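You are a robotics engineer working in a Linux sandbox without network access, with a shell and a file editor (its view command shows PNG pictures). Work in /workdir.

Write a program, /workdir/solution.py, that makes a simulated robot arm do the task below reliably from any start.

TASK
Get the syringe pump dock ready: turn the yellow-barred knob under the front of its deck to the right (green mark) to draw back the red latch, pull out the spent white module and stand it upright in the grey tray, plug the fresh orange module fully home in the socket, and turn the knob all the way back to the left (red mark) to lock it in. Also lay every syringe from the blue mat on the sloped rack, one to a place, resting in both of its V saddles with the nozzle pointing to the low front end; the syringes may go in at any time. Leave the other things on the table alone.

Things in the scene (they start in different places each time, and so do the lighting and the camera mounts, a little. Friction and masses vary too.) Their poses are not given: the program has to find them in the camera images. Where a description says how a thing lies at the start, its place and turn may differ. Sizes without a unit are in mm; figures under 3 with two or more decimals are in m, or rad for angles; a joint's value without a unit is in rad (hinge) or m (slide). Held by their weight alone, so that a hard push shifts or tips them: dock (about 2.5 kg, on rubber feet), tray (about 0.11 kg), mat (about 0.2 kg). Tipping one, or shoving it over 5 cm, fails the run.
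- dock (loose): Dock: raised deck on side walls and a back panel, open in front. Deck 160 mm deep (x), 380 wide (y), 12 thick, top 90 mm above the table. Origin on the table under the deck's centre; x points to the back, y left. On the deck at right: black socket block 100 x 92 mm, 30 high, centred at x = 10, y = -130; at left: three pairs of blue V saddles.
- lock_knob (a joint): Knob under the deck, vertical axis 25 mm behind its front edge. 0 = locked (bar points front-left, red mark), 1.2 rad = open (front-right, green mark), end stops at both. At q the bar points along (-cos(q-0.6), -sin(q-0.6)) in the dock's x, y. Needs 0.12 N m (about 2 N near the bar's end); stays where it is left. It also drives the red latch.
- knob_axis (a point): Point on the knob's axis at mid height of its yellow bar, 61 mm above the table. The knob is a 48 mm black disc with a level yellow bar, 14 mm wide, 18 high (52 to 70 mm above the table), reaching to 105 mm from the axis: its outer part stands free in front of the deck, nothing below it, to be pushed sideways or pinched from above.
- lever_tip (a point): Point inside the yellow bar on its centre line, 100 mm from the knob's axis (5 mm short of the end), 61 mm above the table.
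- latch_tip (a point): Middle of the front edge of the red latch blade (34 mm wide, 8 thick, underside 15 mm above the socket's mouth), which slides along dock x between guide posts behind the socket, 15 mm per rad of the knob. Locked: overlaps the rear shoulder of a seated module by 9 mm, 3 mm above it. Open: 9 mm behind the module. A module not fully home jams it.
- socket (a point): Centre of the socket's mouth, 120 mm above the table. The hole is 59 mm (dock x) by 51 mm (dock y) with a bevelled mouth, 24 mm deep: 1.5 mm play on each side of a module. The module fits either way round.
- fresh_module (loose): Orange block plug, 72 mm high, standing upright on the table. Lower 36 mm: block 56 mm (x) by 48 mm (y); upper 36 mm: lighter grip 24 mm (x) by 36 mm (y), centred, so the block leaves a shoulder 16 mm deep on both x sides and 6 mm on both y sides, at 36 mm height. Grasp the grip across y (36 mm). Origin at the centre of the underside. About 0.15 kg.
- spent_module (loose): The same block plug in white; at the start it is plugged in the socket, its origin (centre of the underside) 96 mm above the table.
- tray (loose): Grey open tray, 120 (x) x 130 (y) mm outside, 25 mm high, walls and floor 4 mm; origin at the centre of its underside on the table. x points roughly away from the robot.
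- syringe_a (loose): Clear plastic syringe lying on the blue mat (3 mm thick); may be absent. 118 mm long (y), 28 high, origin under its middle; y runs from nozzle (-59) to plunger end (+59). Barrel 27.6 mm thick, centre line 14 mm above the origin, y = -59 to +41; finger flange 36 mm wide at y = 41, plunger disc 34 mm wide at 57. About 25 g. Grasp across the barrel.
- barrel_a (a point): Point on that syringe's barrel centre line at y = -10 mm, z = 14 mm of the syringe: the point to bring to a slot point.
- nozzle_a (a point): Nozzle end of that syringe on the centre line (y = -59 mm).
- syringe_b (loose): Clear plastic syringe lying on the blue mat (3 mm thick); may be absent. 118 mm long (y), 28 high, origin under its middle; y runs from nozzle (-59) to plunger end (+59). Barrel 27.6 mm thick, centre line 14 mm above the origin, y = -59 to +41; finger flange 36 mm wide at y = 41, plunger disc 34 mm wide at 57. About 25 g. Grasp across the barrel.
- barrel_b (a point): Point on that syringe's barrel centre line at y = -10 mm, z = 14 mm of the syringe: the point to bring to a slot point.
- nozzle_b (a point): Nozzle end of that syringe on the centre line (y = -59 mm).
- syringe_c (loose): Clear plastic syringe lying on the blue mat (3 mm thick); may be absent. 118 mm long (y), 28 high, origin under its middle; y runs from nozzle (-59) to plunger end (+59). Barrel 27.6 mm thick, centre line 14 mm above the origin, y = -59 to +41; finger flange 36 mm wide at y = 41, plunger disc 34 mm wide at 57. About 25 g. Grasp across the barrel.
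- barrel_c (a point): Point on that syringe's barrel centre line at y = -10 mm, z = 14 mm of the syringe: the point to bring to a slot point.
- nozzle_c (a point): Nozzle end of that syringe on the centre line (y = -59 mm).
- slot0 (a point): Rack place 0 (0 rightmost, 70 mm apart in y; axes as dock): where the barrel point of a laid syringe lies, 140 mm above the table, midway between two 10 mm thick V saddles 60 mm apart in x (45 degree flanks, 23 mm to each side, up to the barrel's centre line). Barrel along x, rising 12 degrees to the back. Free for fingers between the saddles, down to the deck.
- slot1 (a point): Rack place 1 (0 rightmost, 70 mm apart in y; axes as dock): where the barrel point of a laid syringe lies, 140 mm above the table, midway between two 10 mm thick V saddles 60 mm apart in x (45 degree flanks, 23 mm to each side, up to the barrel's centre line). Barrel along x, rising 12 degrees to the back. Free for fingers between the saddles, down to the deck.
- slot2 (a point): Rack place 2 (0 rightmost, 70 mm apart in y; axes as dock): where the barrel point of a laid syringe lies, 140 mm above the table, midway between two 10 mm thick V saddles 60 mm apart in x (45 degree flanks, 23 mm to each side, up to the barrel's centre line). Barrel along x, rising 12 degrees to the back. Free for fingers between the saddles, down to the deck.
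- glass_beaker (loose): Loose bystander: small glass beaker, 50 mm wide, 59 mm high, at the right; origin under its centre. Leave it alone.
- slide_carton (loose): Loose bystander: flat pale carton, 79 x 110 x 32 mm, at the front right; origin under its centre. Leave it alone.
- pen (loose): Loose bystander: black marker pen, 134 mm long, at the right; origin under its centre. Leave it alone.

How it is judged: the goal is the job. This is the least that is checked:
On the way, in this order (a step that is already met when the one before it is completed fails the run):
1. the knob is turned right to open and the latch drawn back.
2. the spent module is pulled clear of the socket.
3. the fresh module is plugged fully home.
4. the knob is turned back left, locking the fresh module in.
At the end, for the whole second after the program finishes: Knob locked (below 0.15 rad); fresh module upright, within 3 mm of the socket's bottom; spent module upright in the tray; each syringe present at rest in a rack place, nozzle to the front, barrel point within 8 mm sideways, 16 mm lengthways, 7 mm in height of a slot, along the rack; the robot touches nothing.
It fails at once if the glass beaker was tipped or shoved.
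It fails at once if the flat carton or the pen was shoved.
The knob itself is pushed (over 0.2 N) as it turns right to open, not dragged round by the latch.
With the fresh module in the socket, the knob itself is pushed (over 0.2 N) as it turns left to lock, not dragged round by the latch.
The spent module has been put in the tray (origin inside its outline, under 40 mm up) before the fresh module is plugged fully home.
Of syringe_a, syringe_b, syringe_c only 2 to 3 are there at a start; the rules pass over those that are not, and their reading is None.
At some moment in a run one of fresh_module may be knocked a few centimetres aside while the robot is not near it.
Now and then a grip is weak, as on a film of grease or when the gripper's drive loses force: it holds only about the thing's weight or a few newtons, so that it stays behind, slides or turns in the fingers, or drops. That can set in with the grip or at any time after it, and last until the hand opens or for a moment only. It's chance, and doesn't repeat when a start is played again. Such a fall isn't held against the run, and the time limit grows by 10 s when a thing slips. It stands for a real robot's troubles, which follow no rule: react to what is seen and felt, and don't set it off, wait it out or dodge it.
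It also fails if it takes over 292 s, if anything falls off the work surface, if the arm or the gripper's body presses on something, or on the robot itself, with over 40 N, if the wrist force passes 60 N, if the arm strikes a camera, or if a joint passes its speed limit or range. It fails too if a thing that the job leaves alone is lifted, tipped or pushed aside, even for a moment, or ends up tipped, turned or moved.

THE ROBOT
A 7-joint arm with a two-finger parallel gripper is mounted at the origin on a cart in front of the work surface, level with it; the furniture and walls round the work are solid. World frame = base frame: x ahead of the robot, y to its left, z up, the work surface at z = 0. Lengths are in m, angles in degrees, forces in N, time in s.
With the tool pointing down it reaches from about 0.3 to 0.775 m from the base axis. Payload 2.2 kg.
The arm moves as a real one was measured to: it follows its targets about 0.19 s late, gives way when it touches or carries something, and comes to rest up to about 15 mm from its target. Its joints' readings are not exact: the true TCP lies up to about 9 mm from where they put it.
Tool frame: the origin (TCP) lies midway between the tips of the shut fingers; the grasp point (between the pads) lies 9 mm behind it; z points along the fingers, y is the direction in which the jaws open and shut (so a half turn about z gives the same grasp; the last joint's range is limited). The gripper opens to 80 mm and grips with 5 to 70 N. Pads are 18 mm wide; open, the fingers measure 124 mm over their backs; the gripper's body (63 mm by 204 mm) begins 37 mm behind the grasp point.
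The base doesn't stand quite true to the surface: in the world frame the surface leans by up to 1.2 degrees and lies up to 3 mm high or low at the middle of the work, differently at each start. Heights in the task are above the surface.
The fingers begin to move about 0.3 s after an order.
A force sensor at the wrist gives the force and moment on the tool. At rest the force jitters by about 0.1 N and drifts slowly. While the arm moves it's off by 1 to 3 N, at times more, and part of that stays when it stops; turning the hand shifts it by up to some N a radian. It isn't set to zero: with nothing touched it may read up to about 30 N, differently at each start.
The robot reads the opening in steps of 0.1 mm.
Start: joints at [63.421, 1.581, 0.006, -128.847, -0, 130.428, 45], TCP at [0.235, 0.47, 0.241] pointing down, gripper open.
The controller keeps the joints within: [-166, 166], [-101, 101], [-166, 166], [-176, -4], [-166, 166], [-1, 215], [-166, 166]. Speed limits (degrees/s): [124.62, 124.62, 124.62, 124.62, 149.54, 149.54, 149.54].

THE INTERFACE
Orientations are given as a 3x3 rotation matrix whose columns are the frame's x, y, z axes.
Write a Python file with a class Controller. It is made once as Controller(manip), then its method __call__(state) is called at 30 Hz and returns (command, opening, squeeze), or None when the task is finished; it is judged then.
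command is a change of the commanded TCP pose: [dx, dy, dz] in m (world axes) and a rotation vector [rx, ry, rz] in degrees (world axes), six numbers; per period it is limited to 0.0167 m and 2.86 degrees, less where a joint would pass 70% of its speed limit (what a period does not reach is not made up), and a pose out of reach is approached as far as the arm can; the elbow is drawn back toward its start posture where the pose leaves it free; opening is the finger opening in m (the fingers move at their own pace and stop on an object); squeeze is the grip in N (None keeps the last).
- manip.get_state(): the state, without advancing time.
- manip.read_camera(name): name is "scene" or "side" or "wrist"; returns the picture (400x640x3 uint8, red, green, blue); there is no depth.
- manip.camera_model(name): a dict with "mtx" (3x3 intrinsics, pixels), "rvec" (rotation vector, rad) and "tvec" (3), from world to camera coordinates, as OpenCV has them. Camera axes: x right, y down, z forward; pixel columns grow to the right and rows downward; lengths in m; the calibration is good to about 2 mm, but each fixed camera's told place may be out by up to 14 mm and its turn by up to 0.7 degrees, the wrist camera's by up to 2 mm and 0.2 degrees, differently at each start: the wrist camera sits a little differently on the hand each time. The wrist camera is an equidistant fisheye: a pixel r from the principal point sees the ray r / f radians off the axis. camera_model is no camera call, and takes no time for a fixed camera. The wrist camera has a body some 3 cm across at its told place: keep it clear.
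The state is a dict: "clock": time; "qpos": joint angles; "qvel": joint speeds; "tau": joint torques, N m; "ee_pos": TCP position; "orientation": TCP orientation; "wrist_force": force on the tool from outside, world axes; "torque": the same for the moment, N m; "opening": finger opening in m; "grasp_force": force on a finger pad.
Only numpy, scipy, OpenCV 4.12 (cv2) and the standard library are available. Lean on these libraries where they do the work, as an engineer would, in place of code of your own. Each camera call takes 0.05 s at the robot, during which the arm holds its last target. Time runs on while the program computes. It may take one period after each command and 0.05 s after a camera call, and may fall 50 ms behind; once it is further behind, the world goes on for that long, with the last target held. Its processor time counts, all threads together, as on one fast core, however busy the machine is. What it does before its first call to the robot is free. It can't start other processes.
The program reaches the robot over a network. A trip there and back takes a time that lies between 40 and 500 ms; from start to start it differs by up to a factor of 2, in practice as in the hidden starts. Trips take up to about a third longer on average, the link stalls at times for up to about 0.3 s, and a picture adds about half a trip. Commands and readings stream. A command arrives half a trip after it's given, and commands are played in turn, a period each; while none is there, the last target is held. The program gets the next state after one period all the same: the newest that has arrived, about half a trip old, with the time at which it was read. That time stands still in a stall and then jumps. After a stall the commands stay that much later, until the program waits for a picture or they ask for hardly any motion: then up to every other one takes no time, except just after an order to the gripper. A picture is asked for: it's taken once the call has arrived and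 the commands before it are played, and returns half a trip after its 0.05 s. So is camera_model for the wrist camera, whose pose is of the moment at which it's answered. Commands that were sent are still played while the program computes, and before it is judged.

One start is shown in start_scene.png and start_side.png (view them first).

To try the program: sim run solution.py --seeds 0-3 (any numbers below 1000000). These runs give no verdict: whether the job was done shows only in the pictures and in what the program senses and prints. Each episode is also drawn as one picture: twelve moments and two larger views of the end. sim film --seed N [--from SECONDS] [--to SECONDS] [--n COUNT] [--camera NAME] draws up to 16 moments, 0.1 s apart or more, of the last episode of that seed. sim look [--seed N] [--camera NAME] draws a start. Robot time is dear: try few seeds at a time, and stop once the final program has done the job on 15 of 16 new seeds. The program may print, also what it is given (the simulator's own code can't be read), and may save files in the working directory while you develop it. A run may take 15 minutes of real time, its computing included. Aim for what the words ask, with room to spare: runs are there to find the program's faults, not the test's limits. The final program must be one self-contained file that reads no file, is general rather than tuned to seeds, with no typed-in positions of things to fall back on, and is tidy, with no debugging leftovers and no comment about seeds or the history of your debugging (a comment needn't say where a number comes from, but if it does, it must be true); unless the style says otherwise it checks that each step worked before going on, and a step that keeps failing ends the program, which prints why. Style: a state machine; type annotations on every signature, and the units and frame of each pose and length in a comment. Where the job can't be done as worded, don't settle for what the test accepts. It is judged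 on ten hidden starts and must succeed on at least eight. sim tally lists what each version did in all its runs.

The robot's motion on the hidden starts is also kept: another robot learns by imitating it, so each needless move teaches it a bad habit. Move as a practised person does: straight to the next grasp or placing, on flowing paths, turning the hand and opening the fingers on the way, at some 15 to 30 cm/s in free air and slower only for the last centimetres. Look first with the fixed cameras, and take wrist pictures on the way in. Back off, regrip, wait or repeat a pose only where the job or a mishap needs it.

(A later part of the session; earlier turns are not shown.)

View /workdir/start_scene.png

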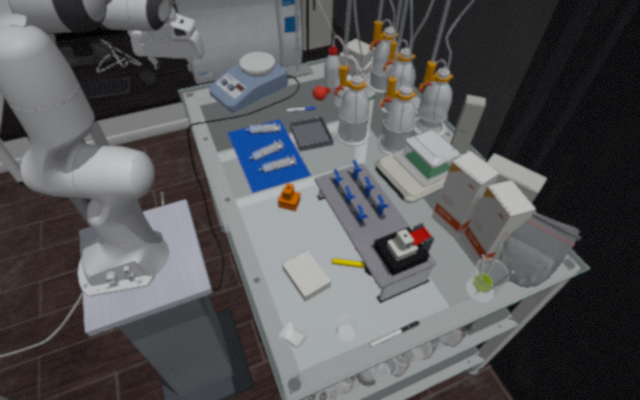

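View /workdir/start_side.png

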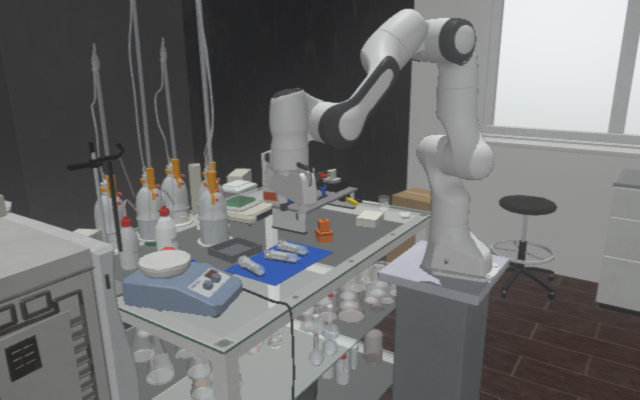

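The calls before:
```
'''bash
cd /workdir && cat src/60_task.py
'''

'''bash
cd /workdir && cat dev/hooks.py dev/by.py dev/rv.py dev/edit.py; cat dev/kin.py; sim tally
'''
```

```text
# ------------------------------------------------------------------------------------- the job

UP = np.array([0.0, 0.0, 1.0])
MAX_MISHAPS = 7         # with one thing, or with the knob, before the program gives up
JAW_SPARE = 0.024       # m by which the open jaws are wider than what they take
MAX_PLACING_TILT = 25.0  # degrees; a thing held more askew is set down and taken again
KNOB_TOLERANCE = 0.1    # rad from an end stop


class State(Enum):
    """The states of the job, in their usual order."""
    SURVEY = auto()
    OPEN_KNOB = auto()
    PICK_SPENT = auto()
    STOW_SPENT = auto()
    PICK_FRESH = auto()
    PLUG_FRESH = auto()
    LOCK_KNOB = auto()
    PICK_SYRINGE = auto()
    LAY_SYRINGE = auto()
    INSPECT = auto()
    RECOVER = auto()
    SEARCH = auto()
    SET_STRAIGHT = auto()
    DONE = auto()
    FAILED = auto()


@dataclass
class Grasp:
    """A way to take a thing: the TCP in the thing's frame (m), the width gripped (m), and a cost
    in degrees of needless turning."""
    hand: Pose
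    width: float
    cost: float


@dataclass(frozen=True)
class Sweep:
    """A way to turn the knob, the hand moving on a circle about its axis. Pairs are for start and end."""
    stop: float                  # rad: the end stop to reach
    opening: float               # m
    radius: float                # m from the axis
    heights: tuple[float, float]  # m of the TCP above the table
    yaws: tuple[float, float]    # degrees of the hand in the dock frame
    run_up: float                # rad behind the bar at which the hand comes down
    lead: float                  # rad by which the hand trails the bar that it pushes


# Shut fingers push the bar open from its left. The beaker may stand just right of the open bar, so
# to lock it the fingers straddle it instead, nearer the axis and at the height of the beaker's rim.
OPENING = Sweep(KNOB_OPEN, 0.0, 0.090, (0.051, 0.051), (0.0, 0.0), 0.35, 0.22)
LOCKING = Sweep(0.0, 0.030, 0.077, (0.061, 0.054), (34.0, -12.0), 0.0, 0.05)


def pinch(point: Sequence[float], yaw: float, pitch: float = 0.0, roll: float = 0.0) -> Pose:
    """TCP pose that puts the pads on a point (m) from above, turned in degrees; frame of the point."""
    return pose_of(point, yaw, pitch, roll) @ DOWNWARD @ pose_of((0, 0, PAD_DEPTH))


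def module_grasps(module: Thing) -> list[Grasp]:
    """Grasps on a module's grip: from above if it stands, at a slant if it has fallen over."""
    if lean(module.pose) < 25:
        # Across the narrow side only if the hand has no room otherwise.
        return [Grasp(pinch((0, 0, height), yaw, pitch), 0.024 if yaw % 180 else 0.036,
                      3 * (yaw % 180) + 12 * abs(pitch) + 10 * (height - 0.058) / MM)
                for yaw, height, pitch in product((0, 90, 180, 270), (0.058, 0.062), (0, -15, 15))]
    grasps = []
    # An upside-down module offers only its block; it is laid on its side first.
    height, widths = (0.014, (0.048, 0.056)) if lean(module.pose) > 140 else (0.057, (0.036, 0.024))
    for yaw, pitch in product((0, 90, 180, 270), range(-165, 181, 15)):
        hand = pinch((0, 0, height), yaw, pitch)
        slant = 180 - lean(module.pose @ hand)
        if slant < 62 and (abs(pitch) <= 75 or height < 0.036):
            grasps.append(Grasp(hand, widths[yaw // 90 % 2], (slant ** 2 + pitch ** 2) / 15))
    return grasps


class Controller:
    """The state machine."""

    def __init__(self, manip: Any) -> None:
        self.arm = Arm(manip)
        self.world: World
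        self.thing: Thing | None = None  # what is being worked on
        self.grip: Pose | None = None    # the held thing in the tool frame, m
        self.source = np.eye(4)          # where the held thing was taken from: world frame, m
        self.way_out = np.zeros(3)       # m, world axes: straight move that frees the hand for travel
        self.nudge = np.zeros(3)         # m, world axes: correction of the socket's place by feel
        self.mishaps: Counter[str] = Counter()
        self.steps = self.run()

    def __call__(self, state: dict[str, Any]) -> Command | None:
        self.arm.observe(state)
        return next(self.steps, None)

    def run(self) -> Steps[None]:
        """Run the states until the job is done or a step keeps failing."""
        handlers: dict[State, Callable[[], Steps[State]]] = {
            State.SURVEY: self.survey, State.OPEN_KNOB: self.open_knob, State.PICK_SPENT: self.pick_spent,
            State.STOW_SPENT: self.stow_spent, State.PICK_FRESH: self.pick_fresh,
            State.PLUG_FRESH: self.plug_fresh, State.LOCK_KNOB: self.lock_knob,
            State.PICK_SYRINGE: self.pick_syringe, State.LAY_SYRINGE: self.lay_syringe,
            State.INSPECT: self.inspect, State.RECOVER: self.recover, State.SEARCH: self.search,
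            State.SET_STRAIGHT: self.set_straight}
        state = State.SURVEY
        while state in handlers:
            self.report(state.name)
            try:
                state = yield from handlers[state]()
            except Mishap as mishap:
                subject = self.thing.name if self.thing else "dock"
                self.report(f"{subject}: {mishap}")
                self.mishaps[subject] += 1
                if self.mishaps[subject] >= MAX_MISHAPS:
                    self.report(f"giving up: {state.name} keeps failing")
                    state = State.FAILED
                elif state is not State.SURVEY:
                    state = State.RECOVER
        self.report(state.name)

    def report(self, text: str) -> None:
        """Print a line with the time."""
        print(f"{self.arm.clock:5.1f} s  {text}")

    def next_state(self) -> State:
        """The first step of the job that is still to be done."""
        world = self.world
        if self.grip is not None:
            if self.is_askew():
                return State.SET_STRAIGHT
            return {world.spent: State.STOW_SPENT, world.fresh: State.PLUG_FRESH}.get(self.thing, State.LAY_SYRINGE)
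        if self.thing is not None and self.thing.lost:
            return State.SEARCH
        if not world.fresh.placed and world.knob < KNOB_OPEN - KNOB_TOLERANCE:
            return State.OPEN_KNOB
        if not world.spent.placed:
            return State.PICK_SPENT
        if not world.fresh.placed:
            return State.PICK_FRESH
        if world.knob > KNOB_TOLERANCE:
            return State.LOCK_KNOB
        return State.INSPECT if all(syringe.placed for syringe in world.syringes) else State.PICK_SYRINGE

    # ---- moving

    def probes(self, aims: Array, opening: float) -> Array:
        """For each aim, world points (m) all over the hand, its camera and what it holds."""
        underside = np.linspace((0, -0.1, -0.046), (0, 0.1, -0.046), 14)
        camera = self.arm.wrist_mount[:3, 3] + 0.017 * np.vstack([np.eye(3), -np.eye(3)])
        points = np.vstack([gripper_shape(round(opening / MM / 2) * 2).points, underside, camera])
        if self.grip is not None:
            points = np.vstack([points, carry(self.grip, self.thing.hull.points)])
        return np.array([carry(hand_at(aim), points) for aim in aims])

    def clearance(self, probes: Array) -> Array:
        """Distance (m) of each set of probes from everything but the thing worked on."""
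        return self.world.distance(probes.reshape(-1, 3), self.thing).reshape(len(probes), -1).min(1)

    def cheapest(self, aims: Sequence[Aim], costs: ArrayLike, opening: ArrayLike, room: float) -> tuple[int, float]:
        """Index and cost (degrees) of the aim that adds the least turning and strain to its own cost,
        and leaves the hand `room` (m) with its fingers at an opening (m; one for all, or one each)."""
        costs = np.add(costs, [abs(aim[3] - self.arm.aim[3]) + 60 * strain(aim) for aim in aims])
        openings = np.broadcast_to(opening, len(aims))
        best, best_cost = 0, np.inf
        for index in np.argsort(costs):
            if costs[index] >= best_cost:
                break
            found = self.clearance(self.probes(np.array([aims[index], backed_off(aims[index], 0.025)]), openings[index]))
            cost = costs[index] + 40 * np.maximum(room - found, 0).sum() / MM
            if cost < best_cost:
                best, best_cost = int(index), cost
        return best, best_cost

    def route(self, start: Aim, goal: Aim, opening: float) -> Path:
        """The shortest arch between two aims that clears everything with the fingers at an opening (m)."""
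        lowest = max(start[2], goal[2])
        paths = sorted((arch(start, goal, lowest + rise, corner, bulge) for rise, corner, bulge
                        in product(np.arange(0, 0.13, 0.02), (0.5, 0.3, 0.15), (0, 0.04, 0.08, 0.12))), key=path_length)
        paths.insert(0, arch(start, goal, lowest, 1.0, 0.0))
        aims = paths[0][::3, :6]
        probes = self.probes(aims, opening)
        first, last = self.clearance(probes[[0, -1]])
        from_start, from_goal = (np.linalg.norm(aims[:, :2] - end[:2], axis=1) for end in (start, goal))
        needed = np.minimum(CLEARANCE, np.minimum(first + 0.25 * from_start, last + 0.25 * from_goal) - 0.003)
        best, best_cost = paths[0], np.inf
        for path in paths:
            if path_length(path) >= best_cost:
                break
            room = self.clearance(probes + (path[::3, :3] - aims[:, :3])[:, None])
            cost = path_length(path) + 15 * np.maximum(needed - room, 0).max()
            if cost < best_cost:
                best, best_cost = path, cost
        return best

    def travel(self, goal: Aim, opening: float | None = None, drop: float = 0.0) -> Steps[None]:
        """One flowing move: out of the last step, over to a goal, and straight down its last `drop` (m).
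        The fingers go to an opening (m) on the way, once they are free."""
        arm, begin = self.arm, self.arm.aim
        free, above = begin + np.r_[self.way_out, 0, 0, 0], raised(goal, drop)
        width = arm.held_width or (arm.opening if opening is None else opening)
        if np.abs(free - goal)[:2].max() < 0.012:
            above[2] = np.clip(free[2], goal[2], above[2])
        path = np.vstack([leg(begin, free, NEAR_SPEED), self.route(free, above, width), leg(above, goal, NEAR_SPEED)])
        freed, self.way_out, aloft = np.linalg.norm(self.way_out), np.zeros(3), arm.force[2]
        for aim in timed(path):
            if opening is not None and np.linalg.norm(aim[:3] - begin[:3]) >= freed:
                arm.opening = opening
            landing = np.linalg.norm(aim[:3] - goal[:3]) < drop
            yield from arm.tick(aim, Tracking.LEVEL if landing else Tracking.LOOSE)
            if not landing:
                aloft = arm.force[2]
            elif arm.force[2] > aloft + 9:
                raise Mishap("the hand landed on something")
        arm.opening = arm.opening if opening is None else opening

    def look(self) -> Steps[View]:
        """Wrist picture as soon as the hand is calm; the force is zeroed, as nothing is touched."""
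        yield from self.arm.settle()
        self.arm.zero_force()
        return self.arm.wrist_view()

    def pressed(self, force: float) -> Callable[[], bool]:
        """Test for the hand being pushed up by more than a force (N)."""
        return lambda: self.arm.force[2] > force

    # ---- taking and putting down

    def choose_grasp(self, thing: Thing, grasps: Sequence[Grasp]) -> tuple[Grasp, float]:
        """The best of some grasps on a thing, which becomes the one worked on, and its cost (degrees)."""
        self.thing = thing
        index, cost = self.cheapest([aim_for(thing.pose @ grasp.hand) for grasp in grasps], [grasp.cost for grasp in grasps],
                                    [grasp.width + JAW_SPARE for grasp in grasps], 0.008)
        return grasps[index], cost

    def pick(self, thing: Thing, grasps: Callable[[Thing], list[Grasp]], see: Callable[[View], None],
             squeeze: float) -> Steps[State]:
        """Go over a thing, `see` it, come in, close the fingers (N) and check the width gripped."""
        arm = self.arm
        grasp, _ = self.choose_grasp(thing, grasps(thing))
        for _ in range(3):
            yield from self.travel(backed_off(aim_for(thing.pose @ grasp.hand), 0.065), grasp.width + JAW_SPARE)
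            see((yield from self.look()))
            thing.placed = self.world.is_in_place(thing)
            if thing.placed:
                return self.next_state()
            grasp, _ = self.choose_grasp(thing, grasps(thing))
            change = backed_off(aim_for(thing.pose @ grasp.hand), 0.065) - arm.aim
            if np.linalg.norm(change[:3]) < 0.03 and np.abs(change[3:]).max() < 25:
                break
        hand = thing.pose @ grasp.hand
        arm.opening = grasp.width + JAW_SPARE
        landed = yield from arm.follow(approach(arm.aim, aim_for(hand)), Tracking.EXACT, self.pressed(8))
        if not landed:
            arm.squeeze, arm.opening = squeeze, 0.0
            landed = yield from arm.hold(0.4, Tracking.EXACT, self.pressed(8))
        if landed:
            raise Mishap("the fingers landed on something")
        width = yield from arm.move_fingers(0.0)
        if abs(width - grasp.width) > 0.004:
            raise Mishap(f"the fingers closed to {width / MM:.0f} mm, not {grasp.width / MM:.0f} mm")
        # The jaws have centred and squared the thing; its place along the other axes is as seen.
        miss = twist_between(hand, arm.hand) * [1, 0, 1, 0, 1, 0]
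        arm.held_width, self.grip, self.source = width, inv(twisted(grasp.hand, miss)), thing.pose
        self.way_out = self.world.dock[:3, 2] * (0.045 if over_deck(self.world.dock, thing.centre) else 0.02)
        return self.next_state()

    def see_grip(self, view: View) -> None:
        """Measure how the held thing sits in the fingers, where it may have slid or turned."""
        # The jaws leave it free to slide between them and to turn about their axis.
        shape, axes = self.thing.shape, self.grip[:3, :3].T ** 2
        leeway = np.r_[axes @ (5, 2, 5), axes @ (0.7, 6, 0.7)]
        fits = [fit_near(view, shape, view.hand @ self.grip, leeway)]
        if fits[0].support < 0.6:
            pads = pose_of((0, 0, -PAD_DEPTH))
            guesses = [view.hand @ pads @ pose_of((0, 0, drop), pitch=turn) @ inv(pads) @ self.grip
                       for drop in (0, 0.008) for turn in range(-70, 71, 10)]
            rough = sorted((fit_pose(view, shape, guess, leeway, (14, 7, 3)) for guess in guesses), key=lambda fit: -fit.support)
            fits += [fit_near(view, shape, fit.pose, leeway) for fit in rough[:3]]
        fit = best_fit(fits, 0.45)
        if fit is None:
            raise Mishap("it cannot be made out in the fingers")
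        self.grip, self.thing.pose = inv(view.hand) @ fit.pose, fit.pose

    def square_grip(self) -> Pose:
        """The held thing in the tool frame (m); a syringe's roll about its barrel is disregarded."""
        return DOWNWARD @ levelled(DOWNWARD @ self.grip) if self.thing.shape is SYRINGE else self.grip
< truncated lines 288-322 >
...e Mishap(failure)
        return self.next_state()

    # ---- the knob

    def round_knob(self, angle: float, radius: float, height: float, yaw: float = 0.0) -> Aim:
        """Aim at a knob angle (rad), a radius and a height (m), the hand turned by degrees in the dock frame."""
        return aim_for(self.world.dock @ pose_of(carry(bar_pose(angle), (-radius, 0, height)), yaw) @ DOWNWARD)

    def over_knob(self) -> Aim:
        """Aim from which the wrist camera sees the knob, above where it is pushed open."""
        return self.round_knob(-OPENING.run_up, OPENING.radius, 0.17)

    def turn_knob(self, sweep: Sweep) -> Steps[State]:
        """Come down to the bar, sweep it round until its end stop is felt, and check its angle."""
        arm, world, sense = self.arm, self.world, np.sign(sweep.stop - KNOB_OPEN / 2)
        self.thing = None
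        angles = np.linspace(world.knob - sense * sweep.run_up, sweep.stop + sense * (0.22 - sweep.lead), 40)
        to_go = sense * (sweep.stop - angles) - sweep.lead
        heights, yaws = (np.interp(to_go, (0, KNOB_OPEN), pair[::-1]) for pair in (sweep.heights, sweep.yaws))
        aims = np.array([self.round_knob(angle, sweep.radius, height, yaw) for angle, height, yaw in zip(angles, heights, yaws)])
        yield from self.travel(aims[0], sweep.opening, drop=0.045)
        onward, rest = unit(aims[-1, :3] - aims[-2, :3]), arm.force

        def stopped() -> bool:
            if arm.force[2] - rest[2] > 10:
                raise Mishap("the fingers landed on something")
            return bool((rest - arm.force) @ onward > 5)

        speeds = np.interp(to_go, (-0.04, 0.25), (0.018, NEAR_SPEED)) * (1 + np.ptp(yaws) / 60 * (to_go > 0))
        yield from arm.follow(np.c_[aims, speeds], Tracking.FROZEN, stopped)
        self.way_out = 0.03 * UP - 0.014 * onward
        world.see_knob(arm.wrist_view())
        if abs(world.knob - sweep.stop) > KNOB_TOLERANCE:
            raise Mishap(f"the knob stopped at {world.knob:.2f} rad")
        return self.next_state()

    # ---- states

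    def survey(self) -> Steps[State]:
        """Find everything with the scene camera, and the dock more exactly on the way to its knob."""
        self.world = World(self.arm.fixed_view("scene"))
        yield from self.travel(self.over_knob(), opening=0.0)
        view = yield from self.look()
        self.world.calibrate_scene(view)
        self.world.see_knob(view)
        return self.next_state()

    def open_knob(self) -> Steps[State]:
        """Push the bar to the right."""
        return (yield from self.turn_knob(OPENING))

    def lock_knob(self) -> Steps[State]:
        """Push the bar back to the left."""
        return (yield from self.turn_knob(LOCKING))

    def pick_spent(self) -> Steps[State]:
        """Take the spent module."""
        world, spent = self.world, self.world.spent

        def see(view: View) -> None:
            if over_deck(world.dock, spent.centre):
                world.see_dock(view)
            fit = fit_pose(view, SPENT, world.seat, (1, 1, 0.3, 0.3, 0.3, 1), (6, 3, 2), world.hiding(spent))
            if fit.support > 0.7:
                spent.pose = fit.pose
            else:
                world.see(view, spent)

        return (yield from self.pick(spent, module_grasps, see, 60))

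    def stow_spent(self) -> Steps[State]:
        """Stand the held spent module in the tray."""
        world = self.world
        places = list(product((-0.008, -0.016), (0, 0.016), range(0, 360, 15)))
        spot = inv(world.tray) @ self.best_spot([world.tray @ pose_of((x, y, TRAY_FLOOR), yaw) for x, y, yaw in places],
                                                [3 * (y - x) / MM for x, y, _ in places])
        yield from self.travel(raised(aim_for(world.tray @ spot @ inv(self.grip)), 0.06))
        view = yield from self.look()
        self.see_grip(view)
        world.see_tray(view)
        if self.is_askew():
            return State.SET_STRAIGHT
        view = yield from self.set_down(world.tray @ spot)
        return self.check_placed(view, "it does not stand in the tray")

    def pick_fresh(self) -> Steps[State]:
        """Take the fresh module, looking for it again first, as it may have been knocked aside."""
        world, fresh = self.world, self.world.fresh
        if fresh.pose is fresh.home:
            fit = find_fresh(self.arm.fixed_view("scene"), 0.0)
            fresh.pose = fresh.home = world.from_scene(fit.pose) if fit else fresh.pose

        def grasps(thing: Thing) -> list[Grasp]:
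            """The module's grasps, costed with the turn on to the socket."""
            return [Grasp(grasp.hand, grasp.width, grasp.cost + 1.1 * abs(aim_for(thing.pose @ grasp.hand)[3] - heading(world.dock)))
                    for grasp in module_grasps(thing)]

        def see(view: View) -> None:
            if over_deck(world.dock, fresh.centre):
                world.see_dock(view)
            world.see(view, fresh, 0.07)

        return (yield from self.pick(fresh, grasps, see, 60))

    def seat_aim(self, height: float) -> Aim:
        """Aim that has the held module `height` (m) above its seat, the way round that turns the hand less."""
        seat = shifted(self.world.seat, self.nudge)
        aims = [aim_for(seat @ pose_of((0, 0, height), yaw) @ inv(self.grip)) for yaw in (0, 180)]
        return min(aims, key=lambda aim: abs(aim[3] - heading(seat) - 45))

    def plug_fresh(self) -> Steps[State]:
        """Line the held fresh module up with the socket and press it home."""
        arm, world = self.arm, self.world
        yield from self.travel(self.seat_aim(SOCKET_DEPTH + 0.02), drop=0.03)
        view = yield from self.look()
        self.see_grip(view)
        world.see_dock(view)
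        if self.is_askew():
            return State.SET_STRAIGHT
        grip = self.grip

        def offset() -> Array:
            """The module's underside from its seat: m, dock axes."""
            return carry(inv(world.seat), (arm.hand @ grip)[:3, 3] - self.nudge)

        def blocked() -> bool:
            return bool(arm.force[2] > (6 if offset()[2] > SOCKET_DEPTH / 2 else 8))

        # A steady slow descent keeps the joints out of their stiction while the hand lines up;
        # just above the mouth it slows to a creep for as long as the module is off centre.
        height, home, up = SOCKET_DEPTH + 0.02, self.seat_aim(0.0), np.r_[world.dock[:3, 2], 0, 0, 0]
        sideways = arm.aim - (home + height * up)
        while not blocked() and height > -0.025:
            speed = TOUCH_SPEED
            if height > SOCKET_DEPTH:
                off_centre = np.abs(offset()[:2]).max() * (height < SOCKET_DEPTH + 0.011)
                speed = np.interp(off_centre, (0.0008, 0.0015), (0.022, 0.004))
            height, sideways = height - speed * PERIOD, sideways * 0.75
            touching = arm.force[2] > 2 or offset()[2] < SOCKET_DEPTH - 0.003
            yield from arm.tick(home + height * up + sideways, Tracking.FROZEN if touching else Tracking.LEVEL)
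        yield from arm.hold(0.3, Tracking.FROZEN, lambda: offset()[2] < 0.004)
        if offset()[2] > SOCKET_DEPTH / 2:
            # It stands on the rim, and the wrist moment tells on which side.
            self.nudge[:2] = 0.6 * self.nudge[:2] - 0.001 * np.clip(arm.contact_point(grip[2, 3]) / 0.022, -1, 1)
            raise Mishap("it caught on the socket's rim")
        arm.ease()
        # Across the narrow side a finger stands just in front of the latch.
        view = yield from self.let_go(JAW_SPARE if arm.held_width > 0.03 else 0.01)
        world.see_dock(view)
        return self.check_placed(view, "it is not fully home")

    def rack_aim(self, grip: Pose) -> Aim:
        """Aim that lays a syringe, held as `grip` (tool frame, m), in the next rack place with the jaws level."""
        unrolled = DOWNWARD @ levelled(DOWNWARD @ grip)
        return aim_for(self.world.dock @ RACK_PLACES[self.world.free_place()] @ inv(unrolled))

    def syringe_grasps(self, syringe: Thing) -> list[Grasp]:
        """Grasps across the barrel, costed with the turn on to the rack and back from it."""
        grasps, upright = [], inv(syringe.pose) @ levelled(syringe.pose)
        for yaw in (0, 180):
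            straight = upright @ pinch((0, 0, 0), yaw)
            laid = self.rack_aim(inv(straight))
            cost = (abs(aim_for(syringe.pose @ straight)[3] - laid[3]) + abs(laid[3] - heading(self.world.dock))
                    + 30 * strain(laid) + 0.2 * yaw)
            for roll, along in product((0, -12, 12, -24, 24), (-0.004, -0.014, 0.002)):
                hand = upright @ pinch((along, 0, abs(roll) * 0.00015), yaw, 0, roll)
                grasps.append(Grasp(hand, 0.0276, cost + 3 * abs(roll) + 3 * abs(along + 0.004) / MM))
        return grasps

    def pick_syringe(self) -> Steps[State]:
        """Take the handiest syringe that is not yet on the rack."""
        waiting = [syringe for syringe in self.world.syringes if not syringe.placed]
        syringe = min(waiting, key=lambda one: (not one.dropped, self.choose_grasp(one, self.syringe_grasps(one))[1]))

        def see(view: View) -> None:
            if over_deck(self.world.dock, syringe.centre):
                self.world.see_dock(view)
            self.world.see(view, syringe)

        return (yield from self.pick(syringe, self.syringe_grasps, see, 25))

    def lay_syringe(self) -> Steps[State]:
        """Lay the held syringe in the next rack place."""
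        arm = self.arm
        yield from self.travel(backed_off(self.rack_aim(self.grip), 0.05))
        view = yield from self.look()
        self.see_grip(view)
        self.world.see_dock(view)
        if self.is_askew():
            return State.SET_STRAIGHT
        if (yield from arm.follow(approach(arm.aim, self.rack_aim(self.grip)), Tracking.LEVEL, self.pressed(6))):
            arm.ease()
        yield from arm.hold(0.1, Tracking.LEVEL)
        view = yield from self.let_go(0.018)
        self.world.see_dock(view)
        return self.check_placed(view, "it does not lie in its saddles")

    def inspect(self) -> Steps[State]:
        """Lift the hand clear, and check that every syringe is on the rack and none is left on the mat."""
        world = self.world
        yield from self.travel(raised(self.arm.aim, 0.09))
        view = yield from self.look()
        world.see_dock(view)
        for syringe in world.syringes:
            self.thing, syringe.placed = syringe, False
            self.check_placed(view, "it has moved on the rack")
        for fit in find_syringes(self.arm.fixed_view("scene"), 0.0):
            if fit.support > 0.8 and len(world.syringes) < len(RACK_PLACES):
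                world.add_syringe(world.from_scene(fit.pose, SYRINGE_ON_MAT))
                return State.PICK_SYRINGE
        return State.DONE

    def recover(self) -> Steps[State]:
        """After a mishap: free the hand, and note what has to be looked at again."""
        arm, world, thing = self.arm, self.world, self.thing
        if self.grip is not None and arm.state["opening"] > arm.held_width - 0.006:
            yield from arm.retreat(0.018 * UP)
            self.way_out = np.zeros(3)
            return State.SET_STRAIGHT if self.mishaps[thing.name] % 4 == 0 else self.next_state()
        if self.grip is not None:
            fell_from = arm.hand @ self.grip
            thing.lost = np.linalg.norm(fell_from[:3, 3] - self.source[:3, 3]) > 0.07
            thing.pose = fell_from if thing.lost else self.source
        self.grip, arm.held_width, self.way_out = None, None, np.zeros(3)
        if thing is None:
            yield from arm.retreat(0.04 * UP)
            yield from self.travel(self.over_knob())
            view = yield from self.look()
            world.see_dock(view)
            world.see_knob(view)
            # A knob that will not lock means that the module is not home after all.
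            world.fresh.placed &= world.knob < KNOB_TOLERANCE or self.mishaps["dock"] % 2 == 1
            return self.next_state()
        thing.dropped = True
        if arm.opening == 0:
            arm.opening = 0.055
            yield from arm.hold(0.5 if arm.state["opening"] > 0.02 else 0.0, Tracking.FROZEN)
        yield from arm.retreat(-0.035 * arm.hand[:3, 2])
        return self.next_state()

    def search(self) -> Steps[State]:
        """Look for a lost thing from above: where it fell, then over the rest of the work area."""
        world, thing = self.world, self.thing
        mat = np.mean([syringe.home[:3, 3] for syringe in world.syringes], 0)
        middles = [thing.centre, world.fresh.home[:3, 3], mat, carry(world.dock, (0, 0.07, 0)),
                   carry(world.dock, (-0.12, -0.15, 0)), world.tray[:3, 3]]
        best = None
        for middle in [middles[0], *sorted(middles[1:], key=lambda point: np.linalg.norm(point - middles[0]))]:
            x = min(middle[0] + 0.02, world.tray[0, 3] - 0.06)
            yield from self.travel(np.array([x, middle[1], world.dock[2, 3] + 0.24, 0, 0, 0]), opening=0.08)
            fit = world.search((yield from self.look()), thing, middle, 0.14)
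            best = best_fit([found for found in (best, fit) if found], 0.0)
            if best and best.support > 0.78:
                break
        if best is None:
            raise Mishap("it cannot be found")
        thing.pose, thing.lost = best.pose, False
        return self.next_state()

    def set_straight(self) -> Steps[State]:
        """Put a thing that is held askew down on a free spot the right way up, to be taken again."""
        world, thing = self.world, self.thing
        homes = [one.home for one in (world.fresh, *world.syringes)]
        homes += [] if over_deck(world.dock, self.source[:3, 3], 0.04) else [self.source]
        if thing.shape is SYRINGE:
            stances = [pose_of((0, 0, SYRINGE_ON_MAT))]
        elif lean(DOWNWARD @ self.grip) > 100:
            stances = [pose_of((0, 0, 0.028), pitch=pitch) @ pose_of((0, 0, -0.036)) for pitch in (-90, 90)]
            stances += [pose_of((0, 0, 0.024), roll=roll) @ pose_of((0, 0, -0.036)) for roll in (-90, 90)]
        else:
            stances = [np.eye(4)]
        spots = [world.on_table(pose_of(home[:3, 3] + [x, 0, 0], yaw)) @ stance
                 for home, x, yaw, stance in product(homes, (0, -0.04), range(0, 360, 30), stances)]
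        spots = [spot for spot in spots if tilt(aim_for(spot @ inv(self.square_grip()))) < 85]
        spot = self.best_spot(spots, [500 * np.linalg.norm(spot[:3, 3] - self.arm.aim[:3]) for spot in spots])
        yield from self.travel(raised(aim_for(spot @ inv(self.square_grip())), 0.05))
        self.see_grip((yield from self.look()))
        view = yield from self.set_down(spot)
        self.way_out *= 1.5
        thing.dropped = True
        world.see(view, thing)
        return self.next_state()
```

```text

# ---- dev hooks
import pickle as _pk, time as _tm, os as _os, traceback as _tb
_LOG=dict(views=[],fits=[],ticks=[],msgs=[])
np.set_printoptions(precision=2,suppress=True)
_View=View; _fit=fit_pose; _C=Controller
_NAMES={id(v):k for k,v in list(globals().items()) if isinstance(v,Shape)}
def _vid(v):
    for i,w in enumerate(_LOG['views']):
        if w[0] is v.image: return i
def _wrap(f):
    def g(self,*a):
        v=f(self,*a); _LOG['views'].append((v.image,v.matrix,v.pose,v.hand,v.opening,self.state['clock'],np.abs(self.state['qvel']).max())); return v
    return g
Arm.wrist_view=_wrap(Arm.wrist_view); Arm.fixed_view=_wrap(Arm.fixed_view)
def fit_pose(view,shape,guess,*a,**k):
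    r=_fit(view,shape,guess,*a,**k); _LOG['fits'].append((_vid(view),_NAMES.get(id(shape)),guess,r.pose,r.support)); return r
_print=print
def print(*a):
    _LOG['msgs'].append(' '.join(map(str,a))); _print(*a)
class Controller(_C):
    def check_placed(self,view,failure):
        try: return super().check_placed(view,failure)
        finally:
            w,t=self.world,self.thing
            ref=w.tray if t is w.spent else w.seat if t is w.fresh else min([w.dock@p for p in RACK_PLACES],key=lambda p:np.linalg.norm(p[:3,3]-t.pose[:3,3]))
            print('      ',t.name,twist_between(ref,t.pose)*[1e3,1e3,1e3,57,57,57],'knob %.2f'%w.knob)
    def __call__(self,st):
        t=_tm.process_time()
        try: r=super().__call__(st)
        except Exception:
            print(_tb.format_exc()); r=None
        a=self.arm
        _LOG['ticks'].append(np.r_[st['clock'],a.aim,a.measured,a.bias,a.force,st['opening'],st['grasp_force'],_tm.process_time()-t,st['qpos'],st['torque'],st['wrist_force']])
        if (r is None or st['clock']>float(open('/workdir/dev/limit').read())) if len(_LOG['ticks'])%60==0 else r is None:
            _LOG['end']=dict(dock=self.world.dock,tray=self.world.tray,things=[(t.name,t.pose) for t in self.world.things],trip=0)
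            n=f"/workdir/data/run_{int(_tm.time()*1000)%10**9}_{_os.getpid()}.pkl"; _pk.dump(_LOG,open(n,'wb')); _print('log',n); return None
        return r
exec(open('dev/rv.py').read().split("if __name__")[0])
ims=[]
for n in sys.argv[1:]:
    L=load(n); S=[v for v in L['V'] if v.hand is None]; a,b=S[0].image.astype(float),S[-1].image.astype(float)
    c=lambda im:cv2.resize(np.clip(im,0,255).astype(np.uint8)[225:365,255:445,::-1],None,fx=2.5,fy=2.5,interpolation=cv2.INTER_CUBIC)
    m=np.median(a[250:330,300:380]);ims+=[c((a-m)*3+128),c((b-m)*3+128),c((b-a)*5+128)]
cv2.imwrite('data/z.png',grid(ims,3))
import os
exec(open('/workdir/dev/lib.py').read()); exec(open('/workdir/dev/plot.py').read())
def load(name=None):
    f=sorted(glob.glob('/workdir/data/run_*.pkl'),key=os.path.getmtime)[-1] if name in (None,'last') else glob.glob(f'/workdir/data/run_*{name}*.pkl')[0]
    L=pickle.load(open(f,'rb')); L['V']=[View(*v[:5]) for v in L['views']]; L['T']=np.array(L['ticks']); return L
def bestfits(L,i):
    best={}
    for vi,n,g,p,s in L['fits']:
        if vi==i and n and (n not in best or s>best[n][2]): best[n]=(g,p,s)
    return best
def sheet(L,sel=None,out='/workdir/data/z.png',n=4,s=.75):
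    ims=[]
    for i,v in enumerate(L['V']):
        if (sel and i not in sel) or (not sel and v.hand is None): continue
        b=bestfits(L,i); im=draw(v,[(globals()[k],x[1]) for k,x in b.items()],1)
        cv2.putText(im,f"{i} t={L['views'][i][5]:.1f} "+' '.join(f'{k}:{x[2]:.2f}' for k,x in b.items()),(4,18),0,.6,(0,255,255),2); ims.append(cv2.resize(im,None,fx=s,fy=s,interpolation=cv2.INTER_AREA))
    cv2.imwrite(out,grid(ims,n))
def table(L):
    for i,v in enumerate(L['V']):
        for k,(g,p,s) in bestfits(L,i).items():
            print(i,f"t={L['views'][i][5]:.1f} qv={L['views'][i][6]:.0f}",k,f'{s:.2f}',fmt(p),'d',twist_between(g,p)*[1e3,1e3,1e3,57,57,57])
def plots(L,t0=0,t1=1e9,out='/workdir/data/z2.png'):
    T=L['T'];T=T[(T[:,0]>=t0)&(T[:,0]<=t1)];t=T[:,0]
    sp=np.linalg.norm(np.gradient(T[:,7:10],axis=0),axis=1)/np.maximum(np.gradient(t),.03)
    cv2.imwrite(out,np.vstack([panel(t,np.c_[T[:,3],T[:,9],sp],'aim z, z, speed',h=200),panel(t,(T[:,7:10]-T[:,1:4])*1e3,'err mm',lim=(-8,8),h=200),panel(t,T[:,10:13]-T[:,4:7],'err deg',lim=(-3,3),h=120),panel(t,T[:,13:16]*1e3,'bias',h=120),panel(t,T[:,19:22],'force',h=200),panel(t,np.c_[T[:,22]*1e3,T[:,23]],'opening, grip',h=120)]))
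if __name__=='__main__':
    L=load(sys.argv[1] if len(sys.argv)>1 else None); table(L); sheet(L); plots(L,*map(float,sys.argv[2:4])); print('trip',L['end']['trip'],'slow ticks',[(round(r[0],1),round(r[24],2)) for r in L['T'].tolist() if r[24]>.08])
def sub(p,pairs):
    s=open(p).read()
    for a,b in pairs:
        if isinstance(a,tuple):
            i=s.index(a[0]); j=s.index(a[1],i) if a[1] else len(s); s=s[:i]+b+s[j:]
        else:
            assert a in s,a; s=s.replace(a,b)
    open(p,'w').write(s)
"""Kinematic stand-in: perfect tracking, no vision. Checks plans, clearances and joint limits."""
exec(open('/workdir/dev/lib.py').read())
sys.path.insert(0,'/workdir/dev'); import dyn
PV=probe_views(0); SC,WR=PV[0],PV[2]
Q0=np.array([63.421,1.581,0.006,-128.847,0,130.428,45]); LO=np.array([-166,-101,-166,-176,-166,-1,-166]);HI=np.array([166,101,166,-4,166,215,166]);VM=np.array([124.62]*4+[149.54]*3)
class Fake:
    def __init__(s,seed):
        s.img=cv2.imread(f'/workdir/data/looks/scene_{seed}.png')[...,::-1].copy(); s.q=Q0.copy(); s.t=0; s.H=WR.hand.copy(); s.T=s.H.copy(); s.op=.08; s.F=np.zeros(3)
    def get_state(s): return dict(clock=s.t,qpos=s.q,qvel=np.zeros(7),ee_pos=s.H[:3,3].copy(),orientation=s.H[:3,:3].copy(),wrist_force=s.F,torque=np.zeros(3),opening=s.op)
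    def camera_model(s,n):
        v=SC if n=='scene' else WR; T=inv(v.pose); return dict(mtx=v.matrix,rvec=cv2.Rodrigues(T[:3,:3])[0].ravel(),tvec=T[:3,3])
    def read_camera(s,n): s.t+=.18; return s.img
World.see_dock=lambda s,v:None; World.see_tray=lambda s,v:None; World.see=lambda s,v,t,r=0:None
World.calibrate_scene=lambda s,v:None
def _knob(s,v): s.knob=getattr(s,'true_knob',0)
World.see_knob=_knob; Controller.see_grip=lambda s,v:None
_cg=Controller.choose_grasp
def cg(s,t,g):
    r=_cg(s,t,g); s.width=r[0].width; return r
Controller.choose_grasp=cg
_fs=find_syringes
def simulate(seed,hook=None,verbose=False):
    m=Fake(seed); c=Controller(m); rows=[]; msgs=[]; st={}
    def rep(t):
        msgs.append((m.t,t)); st['s']=t
        if t=='OPEN_KNOB': c.world.true_knob=1.2
        if t=='LOCK_KNOB': c.world.true_knob=0
        if t=='INSPECT': m.img=m.img*0
    c.report=rep; c.width=0; hist=deque(maxlen=8)
    while m.t<200:
        t0=time.process_time(); r=c(m.get_state()); dt=time.process_time()-t0
        if r is None: break
        d,op,_=r; m.T[:3,3]+=d[:3]; m.T[:3,:3]=Rotation.from_rotvec(d[3:],degrees=True).as_matrix()@m.T[:3,:3]; hist.append((m.T.copy(),op)); m.H=hist[0][0].copy(); op=hist[0][1]; m.F=np.zeros(3); m.t+=1/30
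        floor=c.width if (st['s'].startswith('PICK') or c.grip is not None) and m.op>=c.width-1e-6 and not st.get('drop') else 0
        m.op=max(floor,m.op+np.clip(op-m.op,-.0033,.0033))
        if c.grip is not None and st['s']!='LAY_SYRINGE':
            P=m.H@c.grip; low=carry(P,c.thing.hull.points)[:,2].min(); f=.096 if over_deck(c.world.dock,P[:3,3]) else .004 if np.linalg.norm(P[:2,3]-c.world.tray[:2,3])<.05 else 0
            if low<f-.001: m.H[2,3]+=f-.001-low; m.F=np.array([0,0,700*(f-.001-low)])
        q=m.q.copy()
        for _ in range(3):
            p,R,J=dyn.fk(q); e=np.r_[m.H[:3,3]-p,Rotation.from_matrix(m.H[:3,:3]@R.T).as_rotvec()]; Ji=np.linalg.pinv(J); q=q+np.degrees(Ji@e)
        q=q+(np.eye(7)-Ji@J)@((Q0-q)*[0,1,1,1,0,0,0])*.03
        cl=c.clearance(c.probes(aim_for(m.H)[None],m.op))[0] if int(m.t*30)%3==0 else 1
        rows.append((len(msgs)-1,m.H[2,3],cl,np.minimum(q-LO,HI-q).min(),np.minimum(q-LO,HI-q).argmin()+1,(np.abs(q-m.q)*30/VM).max(),dt,*c.arm.aim[3:]))
        if verbose and rows[-1][5]>.55: print(round(m.t,2),st['s'],(q-m.q)*30/VM,q)
        m.q=q
        if hook: hook(m,c,st)
    R=np.array(rows); out=[]
    for i,(t,n) in enumerate(msgs[:-1]):
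        r=R[R[:,0]==i]
        if len(r): out.append((n,msgs[i+1][0]-t,r[:,1].max(),r[:,2].min(),r[:,3].min(),int(r[r[:,3].argmin(),4]),r[:,5].max(),r[:,6].max(),*r[-1,7:]))
        else: out.append((n,0,0,1,99,0,0,0,0,0,0))
    if verbose:
        for o in out: print('  %-14s %4.1fs top %.3f clear %.3f lim %.0f(j%d) v %.2f cpu %.2f  ypr %.0f %.0f %.0f'%o)
    return out,msgs[-1],c
if __name__=='__main__':
    for seed in map(int,sys.argv[1:]):
        out,end,c=simulate(seed,verbose=len(sys.argv)<4)
        print(seed,'%.0f'%end[0],end[1],'top',' '.join('%d'%(o[2]*1e3) for o in out[3:]),'| clr',' '.join('%d'%(o[3]*1e3) for o in out[1:]),'| lim %.0f v %.2f'%(min(o[4] for o in out),max(o[6] for o in out)),'| tilt',[(int(o[9]),int(o[10])) for o in out if o[0][:4]=='PICK' and abs(o[9])+abs(o[10])>4],'tray yaw %.0f'%out[3][8],'plug yaw %.0f'%out[5][8],'cpu %.2f'%max(o[7] for o in out[1:]))
version 1, dev/probe0.py: 1 runs, on seeds 0; peak wrist force 0 N, highest fall 0 mm, largest shift of a thing to be left alone 0 mm
version 2, dev/probe1.py: 2 runs, on seeds 0,25; peak wrist force 1 N, highest fall 0 mm, largest shift of a thing to be left alone 0 mm
version 3, dev/logged.py: 1 runs, on seeds 0; peak wrist force 16 N, highest fall 0 mm, largest shift of a thing to be left alone 0 mm
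version 4, dev/logged.py: 1 runs, on seeds 0; peak wrist force 13 N, highest fall 0 mm, largest shift of a thing to be left alone 0 mm
version 5, dev/logged.py: 1 runs, on seeds 1; peak wrist force 11 N, highest fall 0 mm, largest shift of a thing to be left alone 0 mm
version 6, dev/logged.py: 3 runs, on seeds 2-4; peak wrist force 12 N, highest fall 1 mm, largest shift of a thing to be left alone 12 mm
The program as it stands hasn't run.
```

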